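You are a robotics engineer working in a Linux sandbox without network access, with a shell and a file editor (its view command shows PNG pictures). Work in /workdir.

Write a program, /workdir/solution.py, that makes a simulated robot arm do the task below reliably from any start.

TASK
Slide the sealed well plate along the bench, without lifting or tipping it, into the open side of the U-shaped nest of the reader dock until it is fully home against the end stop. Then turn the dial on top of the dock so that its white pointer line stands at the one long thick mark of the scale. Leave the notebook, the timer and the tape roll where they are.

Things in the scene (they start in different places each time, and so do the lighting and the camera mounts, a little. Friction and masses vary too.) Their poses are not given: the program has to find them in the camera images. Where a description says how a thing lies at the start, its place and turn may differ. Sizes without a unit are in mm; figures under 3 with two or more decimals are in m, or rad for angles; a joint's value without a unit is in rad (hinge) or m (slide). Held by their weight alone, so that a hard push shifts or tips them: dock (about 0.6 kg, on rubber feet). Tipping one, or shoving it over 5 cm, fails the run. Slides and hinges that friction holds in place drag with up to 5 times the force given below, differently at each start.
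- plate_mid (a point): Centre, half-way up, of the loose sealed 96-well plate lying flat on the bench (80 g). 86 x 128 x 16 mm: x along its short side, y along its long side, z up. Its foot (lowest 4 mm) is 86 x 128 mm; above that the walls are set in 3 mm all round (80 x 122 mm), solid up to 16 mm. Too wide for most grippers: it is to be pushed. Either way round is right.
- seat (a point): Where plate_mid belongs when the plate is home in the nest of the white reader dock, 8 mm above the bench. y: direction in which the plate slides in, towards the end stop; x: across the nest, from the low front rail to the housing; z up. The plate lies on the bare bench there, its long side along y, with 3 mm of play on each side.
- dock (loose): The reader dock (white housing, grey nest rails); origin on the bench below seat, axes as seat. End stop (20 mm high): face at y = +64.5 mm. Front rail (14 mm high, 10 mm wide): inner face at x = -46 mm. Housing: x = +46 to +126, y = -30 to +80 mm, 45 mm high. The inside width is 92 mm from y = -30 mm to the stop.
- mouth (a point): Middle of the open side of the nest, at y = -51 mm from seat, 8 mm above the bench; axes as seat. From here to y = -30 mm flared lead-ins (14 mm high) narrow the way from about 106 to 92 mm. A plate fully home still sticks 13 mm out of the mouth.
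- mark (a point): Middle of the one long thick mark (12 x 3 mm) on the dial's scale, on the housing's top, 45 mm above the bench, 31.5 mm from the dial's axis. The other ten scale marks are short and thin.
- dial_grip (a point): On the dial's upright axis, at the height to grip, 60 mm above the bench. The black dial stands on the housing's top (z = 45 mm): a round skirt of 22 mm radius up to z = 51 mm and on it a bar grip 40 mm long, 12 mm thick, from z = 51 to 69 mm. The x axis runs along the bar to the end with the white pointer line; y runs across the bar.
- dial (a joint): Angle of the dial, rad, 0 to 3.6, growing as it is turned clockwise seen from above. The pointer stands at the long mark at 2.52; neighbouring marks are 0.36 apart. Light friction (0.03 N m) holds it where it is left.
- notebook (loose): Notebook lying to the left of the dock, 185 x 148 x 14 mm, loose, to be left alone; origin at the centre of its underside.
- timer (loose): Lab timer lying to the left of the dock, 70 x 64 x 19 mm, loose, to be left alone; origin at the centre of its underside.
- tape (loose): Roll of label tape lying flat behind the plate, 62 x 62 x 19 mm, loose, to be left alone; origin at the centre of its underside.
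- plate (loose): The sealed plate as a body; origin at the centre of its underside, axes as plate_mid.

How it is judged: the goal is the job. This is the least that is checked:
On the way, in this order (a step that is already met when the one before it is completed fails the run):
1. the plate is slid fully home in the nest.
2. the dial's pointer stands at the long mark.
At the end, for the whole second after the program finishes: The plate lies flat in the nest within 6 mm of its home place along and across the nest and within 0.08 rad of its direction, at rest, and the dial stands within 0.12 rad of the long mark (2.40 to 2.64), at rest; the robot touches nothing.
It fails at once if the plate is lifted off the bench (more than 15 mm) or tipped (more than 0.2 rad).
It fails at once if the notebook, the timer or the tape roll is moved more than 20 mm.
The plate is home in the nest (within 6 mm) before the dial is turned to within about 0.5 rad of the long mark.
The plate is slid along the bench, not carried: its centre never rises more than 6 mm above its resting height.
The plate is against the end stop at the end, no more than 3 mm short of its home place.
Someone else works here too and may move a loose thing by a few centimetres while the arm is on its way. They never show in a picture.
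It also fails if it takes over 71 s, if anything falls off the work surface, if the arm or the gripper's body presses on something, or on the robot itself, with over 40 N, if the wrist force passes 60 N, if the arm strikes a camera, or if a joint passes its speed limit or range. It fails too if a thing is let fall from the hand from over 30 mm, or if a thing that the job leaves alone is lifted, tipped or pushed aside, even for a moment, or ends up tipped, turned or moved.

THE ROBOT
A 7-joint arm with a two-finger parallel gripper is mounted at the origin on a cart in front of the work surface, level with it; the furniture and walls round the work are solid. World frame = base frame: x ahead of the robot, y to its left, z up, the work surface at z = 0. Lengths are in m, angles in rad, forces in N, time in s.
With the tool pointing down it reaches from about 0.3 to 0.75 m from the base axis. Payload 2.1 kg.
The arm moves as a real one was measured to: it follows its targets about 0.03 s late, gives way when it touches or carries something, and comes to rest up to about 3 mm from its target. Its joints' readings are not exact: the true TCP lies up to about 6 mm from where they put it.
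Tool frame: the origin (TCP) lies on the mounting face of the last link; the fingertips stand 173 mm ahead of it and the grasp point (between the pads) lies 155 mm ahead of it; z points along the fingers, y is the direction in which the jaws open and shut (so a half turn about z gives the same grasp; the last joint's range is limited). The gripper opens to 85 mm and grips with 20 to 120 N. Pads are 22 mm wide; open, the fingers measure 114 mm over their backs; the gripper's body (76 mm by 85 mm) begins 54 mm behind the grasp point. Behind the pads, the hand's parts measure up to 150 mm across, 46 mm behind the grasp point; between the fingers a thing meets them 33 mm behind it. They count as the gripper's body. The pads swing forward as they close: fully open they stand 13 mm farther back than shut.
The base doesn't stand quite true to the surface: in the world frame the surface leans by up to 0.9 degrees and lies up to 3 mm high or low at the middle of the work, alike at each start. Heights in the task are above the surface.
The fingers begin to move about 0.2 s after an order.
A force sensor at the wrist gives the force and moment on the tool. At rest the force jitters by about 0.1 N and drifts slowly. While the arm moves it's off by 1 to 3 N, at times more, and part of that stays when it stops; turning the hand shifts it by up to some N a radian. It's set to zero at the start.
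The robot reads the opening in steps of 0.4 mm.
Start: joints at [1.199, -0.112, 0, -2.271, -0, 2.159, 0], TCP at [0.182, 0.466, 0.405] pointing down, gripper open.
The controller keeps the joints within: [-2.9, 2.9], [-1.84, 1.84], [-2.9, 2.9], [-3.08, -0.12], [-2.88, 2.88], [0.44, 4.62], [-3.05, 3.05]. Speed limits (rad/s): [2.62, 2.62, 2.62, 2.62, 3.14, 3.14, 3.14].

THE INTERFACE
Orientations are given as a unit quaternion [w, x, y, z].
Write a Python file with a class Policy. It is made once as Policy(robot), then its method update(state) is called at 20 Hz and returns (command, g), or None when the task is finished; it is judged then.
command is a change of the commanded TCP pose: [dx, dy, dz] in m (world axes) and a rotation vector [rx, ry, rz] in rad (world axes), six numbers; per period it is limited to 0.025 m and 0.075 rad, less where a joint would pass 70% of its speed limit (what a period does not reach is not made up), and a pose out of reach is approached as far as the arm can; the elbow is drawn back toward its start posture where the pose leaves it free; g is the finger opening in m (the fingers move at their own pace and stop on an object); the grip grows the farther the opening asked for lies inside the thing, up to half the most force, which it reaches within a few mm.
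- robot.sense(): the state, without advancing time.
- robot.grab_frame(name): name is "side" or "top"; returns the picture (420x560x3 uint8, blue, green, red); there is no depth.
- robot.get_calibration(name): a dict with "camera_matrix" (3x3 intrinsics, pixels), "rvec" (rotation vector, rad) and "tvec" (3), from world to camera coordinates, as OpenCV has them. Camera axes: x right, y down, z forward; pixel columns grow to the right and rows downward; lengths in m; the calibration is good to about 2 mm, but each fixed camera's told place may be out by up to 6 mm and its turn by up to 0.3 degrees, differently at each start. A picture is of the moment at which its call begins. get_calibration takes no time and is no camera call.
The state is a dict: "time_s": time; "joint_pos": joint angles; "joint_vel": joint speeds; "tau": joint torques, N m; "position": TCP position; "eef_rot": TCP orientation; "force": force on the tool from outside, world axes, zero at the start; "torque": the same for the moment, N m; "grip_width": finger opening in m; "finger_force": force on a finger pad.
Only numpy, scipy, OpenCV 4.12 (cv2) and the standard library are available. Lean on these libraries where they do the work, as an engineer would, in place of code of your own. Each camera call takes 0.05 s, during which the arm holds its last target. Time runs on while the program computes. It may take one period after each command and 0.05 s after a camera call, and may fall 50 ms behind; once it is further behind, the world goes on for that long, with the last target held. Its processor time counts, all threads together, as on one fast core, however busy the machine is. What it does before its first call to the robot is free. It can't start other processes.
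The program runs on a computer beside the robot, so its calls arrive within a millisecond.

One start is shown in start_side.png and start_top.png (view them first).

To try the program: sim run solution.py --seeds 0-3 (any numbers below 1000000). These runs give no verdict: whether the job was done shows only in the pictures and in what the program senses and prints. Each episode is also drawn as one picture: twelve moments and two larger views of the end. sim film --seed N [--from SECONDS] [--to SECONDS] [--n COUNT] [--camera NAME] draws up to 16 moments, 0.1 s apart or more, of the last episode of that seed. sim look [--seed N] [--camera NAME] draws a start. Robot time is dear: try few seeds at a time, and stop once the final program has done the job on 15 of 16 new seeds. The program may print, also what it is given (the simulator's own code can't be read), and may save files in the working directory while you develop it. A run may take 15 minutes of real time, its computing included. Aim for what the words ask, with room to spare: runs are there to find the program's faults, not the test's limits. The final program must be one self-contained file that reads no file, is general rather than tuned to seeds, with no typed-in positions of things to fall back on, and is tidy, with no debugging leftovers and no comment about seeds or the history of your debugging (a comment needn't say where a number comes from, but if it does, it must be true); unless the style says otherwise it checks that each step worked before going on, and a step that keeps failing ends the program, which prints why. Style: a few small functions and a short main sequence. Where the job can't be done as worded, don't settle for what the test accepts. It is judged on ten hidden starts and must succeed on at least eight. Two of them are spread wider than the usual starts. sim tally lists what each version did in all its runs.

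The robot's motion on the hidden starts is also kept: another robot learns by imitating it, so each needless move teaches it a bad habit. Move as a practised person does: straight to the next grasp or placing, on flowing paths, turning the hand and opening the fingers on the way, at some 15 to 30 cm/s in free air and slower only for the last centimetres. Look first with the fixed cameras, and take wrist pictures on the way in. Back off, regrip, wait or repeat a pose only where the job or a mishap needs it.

View /workdir/start_side.png

View /workdir/start_top.png

```bash
cd /workdir; ls -la; sim --help; sim run --help; sim look --help; nproc; python3 -V
```

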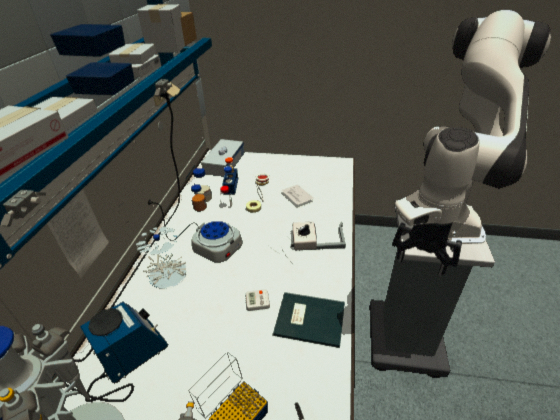

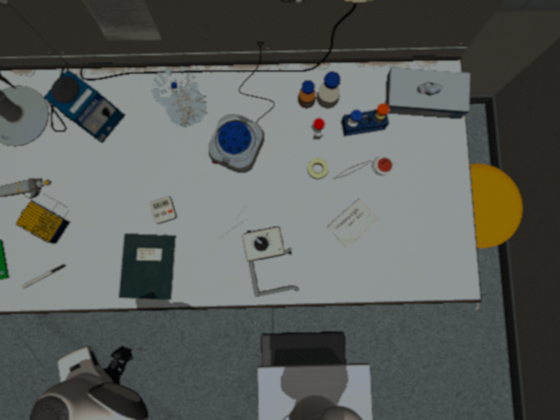

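```text
total 680
drwxr-xr-x  3 agent agent   4096 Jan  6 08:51 .
drwxr-xr-x 23 root  root    4096 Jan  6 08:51 ..
drwxr-xr-x  2 agent agent   4096 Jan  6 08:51 pics
-rw-r--r--  1 agent agent 393883 Jan  1  1970 start_side.png
-rw-r--r--  1 agent agent 284601 Jan  1  1970 start_top.png
usage: sim [-h] {run,look,film,tally} ...

positional arguments:
  {run,look,film,tally}

options:
  -h, --help            show this help message and exit
usage: sim run [-h] [--seeds SEEDS] [--film] program

positional arguments:
  program

options:
  -h, --help     show this help message and exit
  --seeds SEEDS
  --film
usage: sim look [-h] [--seed SEED] [--camera CAMERA]

options:
  -h, --help       show this help message and exit
  --seed SEED
  --camera CAMERA
4
Python 3.13.15
```

```bash
cd /workdir; mkdir -p data; cat > grab.py <<'E'
import numpy as np, cv2, pickle, os, glob
class Policy:
    def __init__(s, robot): s.r=robot
    def update(s, st):
        d={'state':st}
        for n in ('top','side'):
            d[n]=[s.r.grab_frame(n) for _ in range(6)]
            d[n+'_cal']=s.r.get_calibration(n)
        k=len(glob.glob('data/g*.pkl'))
        import time
        name='data/g%s.pkl'%('%08x'%(int(d['top'][0].astype(np.int64).sum())))
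        pickle.dump(d,open(name,'wb'))
        print(name); print(st); print(d['top_cal'],d['side_cal'])
        return None
E
sim run grab.py --seeds 0-3; ls pics data; sim look --seed 0; sim tally
```

```text
seed 0: ran (1.9 s)
  peaks (forces smoothed over 0.04 s; joint_speed as a share of its limit): {'wrist_N': 0.03, 'joint_speed': 0.0}
  printed:
    data/g04aed8b6.pkl
    {'time_s': 0.0, 'joint_pos': array([ 1.19877443e+00, -1.12416544e-01,  3.62962747e-05, -2.27322002e+00,
           -6.56390185e-05,  2.15958602e+00,  3.70729053e-05]), 'joint_vel': array([-2.48058852e-03, -1.43589674e-03, -2.14592167e-03, -7.79950107e-04,
            9.56322702e-04,  3.70854680e-03,  1.45386584e-05]), 'tau': array([ 9.56026551e-02, -2.72066142e+01,  1.66073239e-02,  2.36556178e+01,
            6.61510120e-01,  2.61217180e+00,  1.03570567e-01]), 'position': array([0.18150993, 0.46522528, 0.40406053]), 'eef_rot': array([ 3.67632475e-04,  8.25671304e-01,  5.64151155e-01, -4.86065169e-04]), 'force': array([0., 0., 0.]), 'torque': array([-0.0026153 , -0.00169168, -0.00393383]), 'finger_force': 0.0, 'grip_width': 0.08558}
    {'camera_matrix': array([[462.26336482,   0.        , 282.08625694],
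           [  0.        , 462.26336482, 213.57196186],
           [  0.        ,   0.        ,   1.        ]]), 'rvec': array([ 2.14333924, -2.13821827,  0.15967442]), 'tvec': array([0.10239   , 0.5968242 , 1.29306875])} {'camera_matrix': array([[365.97081658,   0.        , 282.50738055],
           [  0.        , 365.97081658, 213.73346261],
           [  0.        ,   0.        ,   1.        ]]), 'rvec': array([ 0.23382756, -2.72780514,  1.34409885]), 'tvec': array([0.57821029, 0.06460686, 1.34436965])}
seed 1: ran (1.9 s)
  peaks (forces smoothed over 0.04 s; joint_speed as a share of its limit): {'wrist_N': 0.03, 'joint_speed': 0.0}
  printed:
    data/g0475474c.pkl
    {'time_s': 0.0, 'joint_pos': array([ 1.19879811e+00, -1.12394839e-01,  3.26657018e-06, -2.27324360e+00,
           -5.89485265e-05,  2.15964866e+00, -9.74062176e-06]), 'joint_vel': array([-0.00211758, -0.00051399,  0.00259023,  0.00136759,  0.00126793,
            0.00182425,  0.00072574]), 'tau': array([  0.09890526, -27.18203969,   0.02842117,  23.68487094,
             0.68340076,   2.62161012,   0.1031858 ]), 'position': array([0.18151501, 0.46522577, 0.40404452]), 'eef_rot': array([ 3.58894018e-04,  8.25661729e-01,  5.64165179e-01, -4.81520694e-04]), 'force': array([0., 0., 0.]), 'torque': array([ 0.00388194, -0.00888171,  0.00262774]), 'finger_force': 0.0, 'grip_width': 0.08558}
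    {'camera_matrix': array([[462.26336482,   0.        , 282.08625694],
           [  0.        , 462.26336482, 213.57196186],
           [  0.        ,   0.        ,   1.        ]]), 'rvec': array([ 2.13474526, -2.17622453,  0.13792807]), 'tvec': array([0.09742647, 0.56206422, 1.30335106])} {'camera_matrix': array([[365.97081658,   0.        , 282.50738055],
           [  0.        , 365.97081658, 213.73346261],
           [  0.        ,   0.        ,   1.        ]]), 'rvec': array([ 0.21483943, -2.75068854,  1.33015759]), 'tvec': array([0.57429284, 0.05709405, 1.37055583])}
seed 2: ran (1.9 s)
  peaks (forces smoothed over 0.04 s; joint_speed as a share of its limit): {'wrist_N': 0.03, 'joint_speed': 0.0}
  printed:
    data/g049cb8e9.pkl
    {'time_s': 0.0, 'joint_pos': array([ 1.19882999e+00, -1.12394028e-01,  1.84992815e-05, -2.27322223e+00,
           -8.47163546e-05,  2.15966766e+00,  6.04347216e-06]), 'joint_vel': array([ 1.54930130e-03,  4.76470119e-04,  1.39764421e-03, -2.58971220e-03,
            9.61484828e-04,  5.57604541e-04, -4.16168905e-05]), 'tau': array([ 9.51593220e-02, -2.72045963e+01, -8.30733467e-03,  2.36553497e+01,
            6.68242562e-01,  2.61383963e+00,  7.69893780e-02]), 'position': array([0.18149671, 0.46524095, 0.40405546]), 'eef_rot': array([ 3.57298647e-04,  8.25648887e-01,  5.64183992e-01, -4.58655207e-04]), 'force': array([0., 0., 0.]), 'torque': array([ 0.00097765,  0.00510049, -0.00277792]), 'finger_force': 0.0, 'grip_width': 0.08558}
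    {'camera_matrix': array([[462.26336482,   0.        , 282.08625694],
           [  0.        , 462.26336482, 213.57196186],
           [  0.        ,   0.        ,   1.        ]]), 'rvec': array([ 2.1074438 , -2.17177527,  0.14770452]), 'tvec': array([0.10909387, 0.57800481, 1.32119648])} {'camera_matrix': array([[365.97081658,   0.        , 282.50738055],
           [  0.        , 365.97081658, 213.73346261],
           [  0.        ,   0.        ,   1.        ]]), 'rvec': array([ 0.22674284, -2.73458164,  1.31504143]), 'tvec': array([0.60856166, 0.05168771, 1.34998076])}
seed 3: ran (1.9 s)
  peaks (forces smoothed over 0.04 s; joint_speed as a share of its limit): {'wrist_N': 0.03, 'joint_speed': 0.0}
  printed:
    data/g0493f804.pkl
    {'time_s': 0.0, 'joint_pos': array([ 1.19880702e+00, -1.12398290e-01, -5.15634431e-06, -2.27322492e+00,
           -2.70721225e-05,  2.15963618e+00,  1.35117705e-05]), 'joint_vel': array([ 0.00025351,  0.00096641, -0.00057991, -0.00201173, -0.0002412 ,
           -0.00157049, -0.00036534]), 'tau': array([ 1.20108828e-01, -2.71941021e+01,  4.52273239e-03,  2.36329070e+01,
            6.67603671e-01,  2.62810328e+00,  1.08314597e-01]), 'position': array([0.18151477, 0.46522923, 0.4040536 ]), 'eef_rot': array([ 3.44849915e-04,  8.25673137e-01,  5.64148488e-01, -4.85274729e-04]), 'force': array([0., 0., 0.]), 'torque': array([-0.0025836 , -0.00359167, -0.0054923 ]), 'finger_force': 0.0, 'grip_width': 0.08558}
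    {'camera_matrix': array([[462.26336482,   0.        , 282.08625694],
           [  0.        , 462.26336482, 213.57196186],
           [  0.        ,   0.        ,   1.        ]]), 'rvec': array([ 2.13348355, -2.16148438,  0.13566737]), 'tvec': array([0.09862411, 0.57676108, 1.32170452])} {'camera_matrix': array([[365.97081658,   0.        , 282.50738055],
           [  0.        , 365.97081658, 213.73346261],
           [  0.        ,   0.        ,   1.        ]]), 'rvec': array([ 0.31544068, -2.74469387,  1.32135583]), 'tvec': array([0.59131273, 0.07908758, 1.34548617])}
4 run
data:
g0475474c.pkl
g0493f804.pkl
g049cb8e9.pkl
g04aed8b6.pkl

pics:
picture: /workdir/pics/look_1.png
version 1, grab.py: 4 runs, on seeds 0-3; peak wrist force 0 N, highest fall 0 mm, largest shift of a thing to be left alone 0 mm
The program as it stands hasn't run.
```

```bash
cd /workdir; cat > v.py <<'E'
import pickle,glob,cv2,numpy as np
def ortho(img,cal,z,x0=0.28,x1=0.75,y0=-0.40,y1=0.2,res=0.0007):
    xs=np.arange(x1,x0,-res); ys=np.arange(y1,y0,-res)
    Y,X=np.meshgrid(ys,xs)
    P=np.stack([X,Y,np.full_like(X,z)],-1)
    R=cv2.Rodrigues(cal['rvec'])[0]
    c=(P@R.T+cal['tvec'])@cal['camera_matrix'].T
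    return cv2.remap(img,(c[...,0]/c[...,2]).astype('f4'),(c[...,1]/c[...,2]).astype('f4'),cv2.INTER_CUBIC)
if __name__=='__main__':
  for i,f in enumerate(sorted(glob.glob('data/g*.pkl'))):
    d=pickle.load(open(f,'rb'))
    o=[]
    for n in ('top','side'):
        im=np.mean(d[n],0).astype('f4')
        print(n,np.std(np.array(d[n],float),0).mean(), -cv2.Rodrigues(d[n+'_cal']['rvec'])[0].T@d[n+'_cal']['tvec'])
        o.append(ortho(im,d[n+'_cal'],0.016))
    cv2.imwrite(f'pics/o{i}.png',np.hstack(o))
E
python3 v.py
```

View /workdir/pics/look_1.png

View /workdir/pics/o0.png

View /workdir/pics/o1.png

View /workdir/pics/o2.png

View /workdir/pics/o3.png

```text
top 0.658395875031546 [0.39345048 0.08853505 1.36436445]
side 1.767574972462925 [0.39206936 1.11661544 0.90052587]
top 0.6513244026979742 [0.39490734 0.08046089 1.3881128 ]
side 1.8087568967463439 [0.37412376 1.10914898 0.89222116]
top 0.6551419634501217 [0.3796431  0.08086071 1.39315607]
side 1.7537431602262743 [0.39716196 1.11158835 0.89560075]
top 0.6388863468699308 [0.39366184 0.0992022  1.36890428]
side 1.7895016704924258 [0.37455098 1.11174457 0.87724941]
[ WARN:0@1.458] global loadsave.cpp:1063 imwrite_ Unsupported depth image for selected encoder is fallbacked to CV_8U.
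```

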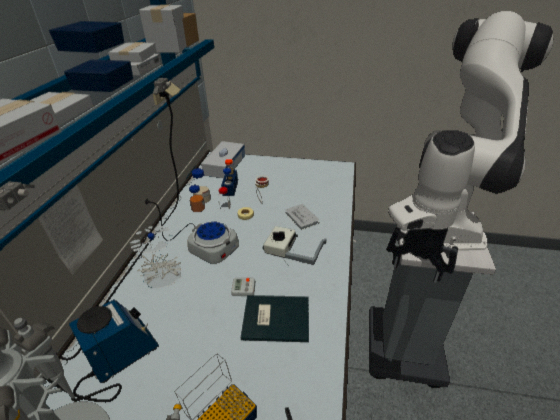

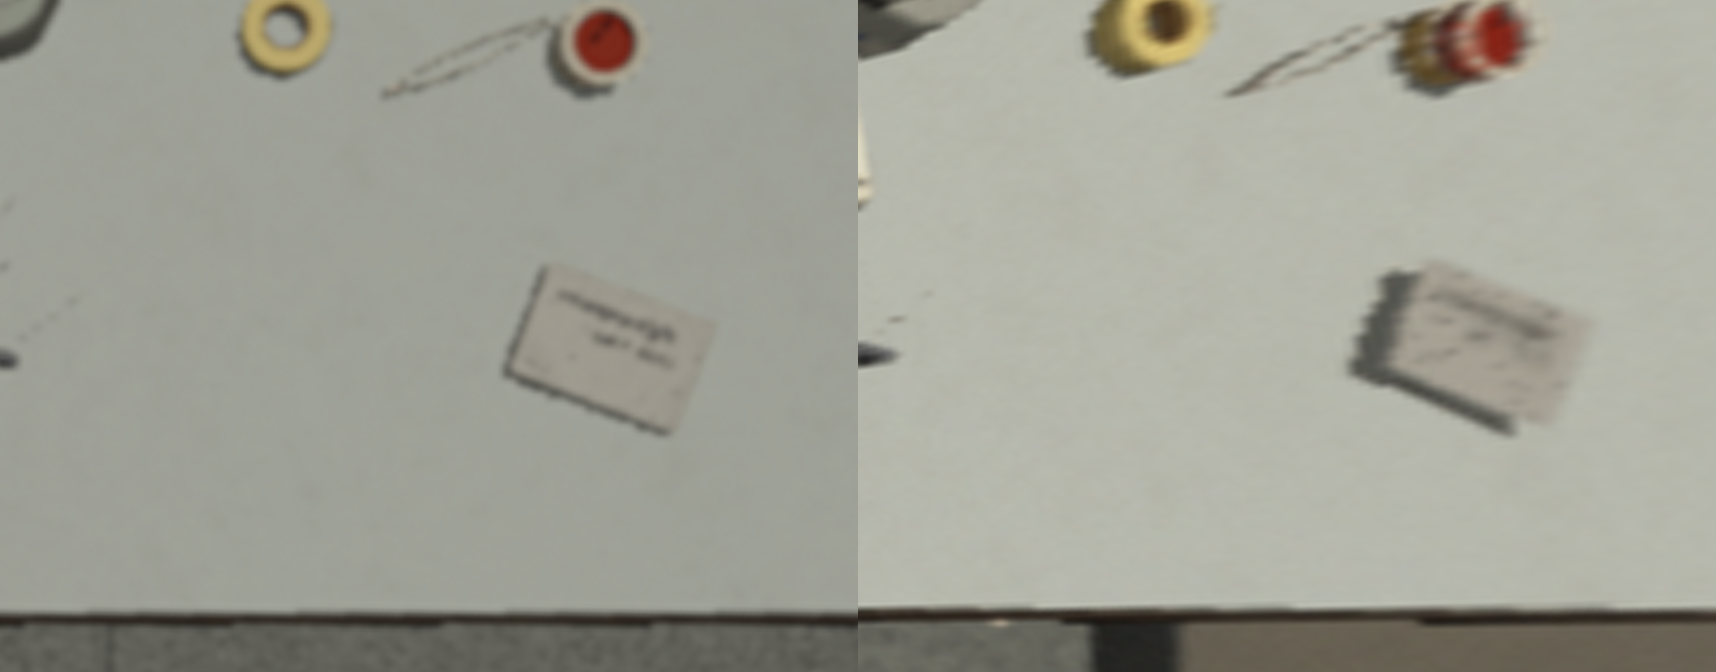

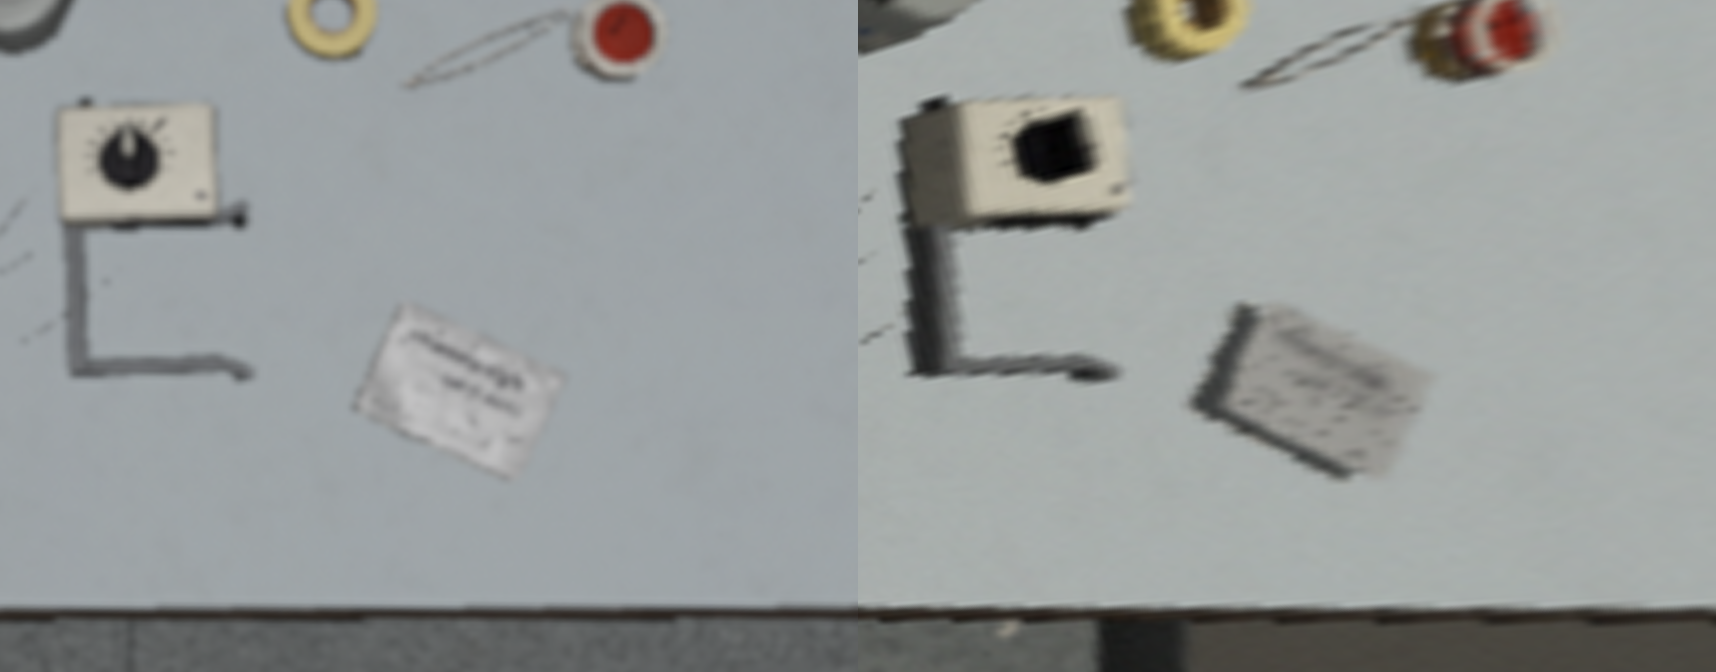

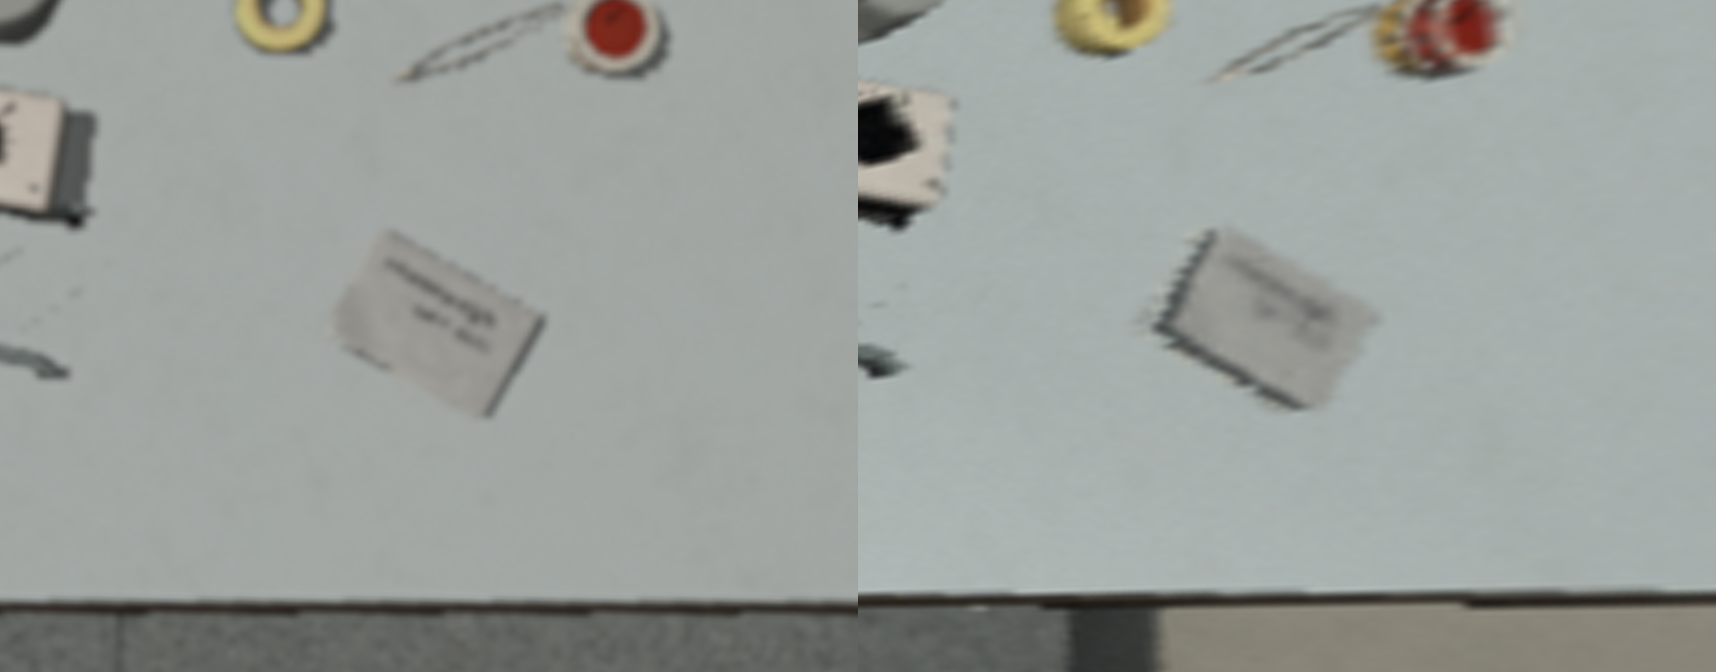

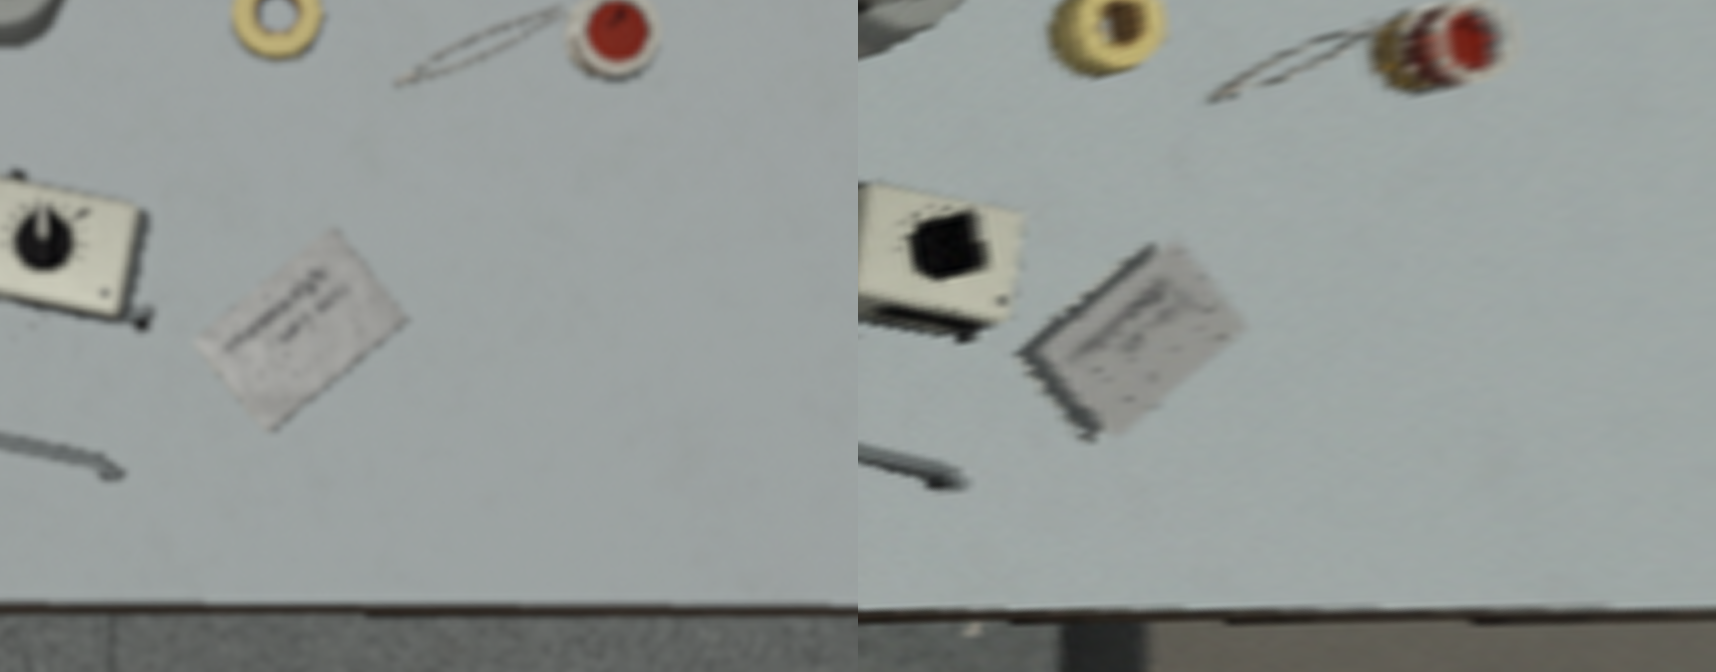

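```bash
cd /workdir; sed -i "s/print(name); print(st); .*/print(name)/; s/range(6)/range(3)/" grab.py; sim run grab.py --seeds 4-15 | grep -E "pkl|^seed" | paste - - | awk '{print $2,$NF}' | tr -d : > m.txt; cat >> m.txt <<E
0 data/g04aed8b6.pkl
1 data/g0475474c.pkl
2 data/g049cb8e9.pkl
3 data/g0493f804.pkl
E
while read s f; do mv $f data/s$(printf %02d $s).pkl; done < m.txt; ls data
cat > v2.py <<'E'
from v import *
o=[]
for f in sorted(glob.glob('data/s*.pkl')):
    d=pickle.load(open(f,'rb'))
    o.append(ortho(np.mean(d['top'],0).astype('u1'),d['top_cal'],0.016,.27,.85,-.35,.65,.002))
o=[a[:290,:500] for a in o]
cv2.imwrite('pics/all.png',np.vstack([np.hstack(o[i:i+4]) for i in range(0,16,4)]))
E
python3 v2.py
```

View /workdir/pics/all.png

```text
s00.pkl
s01.pkl
s02.pkl
s03.pkl
s04.pkl
s05.pkl
s06.pkl
s07.pkl
s08.pkl
s09.pkl
s10.pkl
s11.pkl
s12.pkl
s13.pkl
s14.pkl
s15.pkl
```

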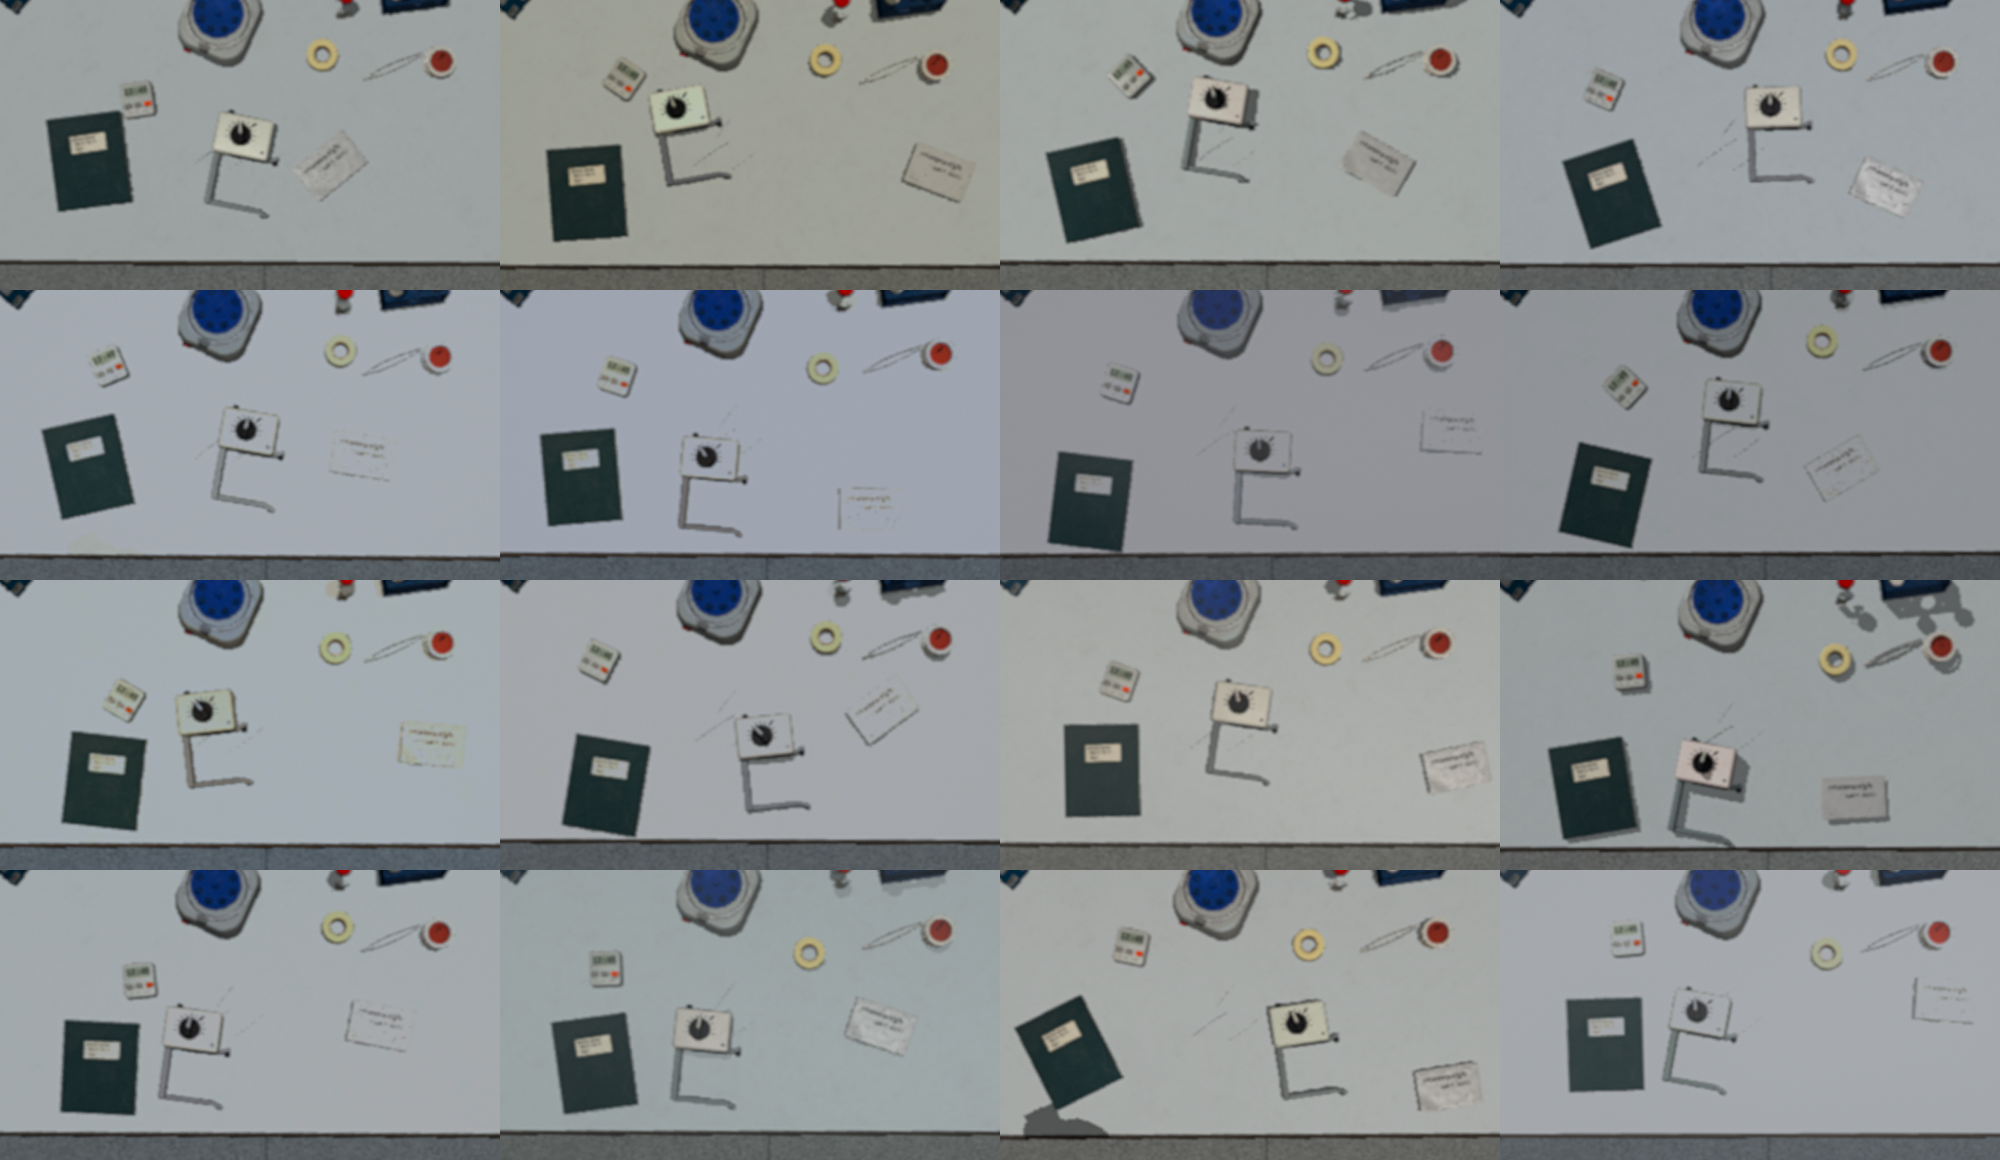

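```bash
cd /workdir; cat > v3.py <<'E'
from v import *
C={0:(.52,-.01),1:(.505,-.23),2:(.525,-.105),3:(.475,-.125),4:(.52,-.07),5:(.41,-.09),6:(.565,-.255),7:(.49,-.03),8:(.52,-.215),9:(.59,-.115),10:(.475,-.265),11:(.41,-.06),12:(.535,-.11),13:(.535,-.11),14:(.42,-.245),15:(.585,-.24)}
if __name__=='__main__':
  o=[]
  for s in range(16):
    d=pickle.load(open(f'data/s{s:02d}.pkl','rb')); x,y=C[s]
    r=[]
    for n in('top','side'):
        a=ortho(np.mean(d[n],0).astype('f4'),d[n+'_cal'],0.016,x-.1,x+.1,y-.1,y+.1,.0008)[:250,:250]
        r.append(np.clip((a-np.median(a,(0,1)))*(4 if n=='top' else 2.5)+150,0,255))
    o.append(np.hstack(r))
  cv2.imwrite('pics/all.png',np.vstack([np.hstack(o[i:i+4]) for i in range(0,16,4)]).astype('u1'))
E
python3 v3.py
```

View /workdir/pics/all.png

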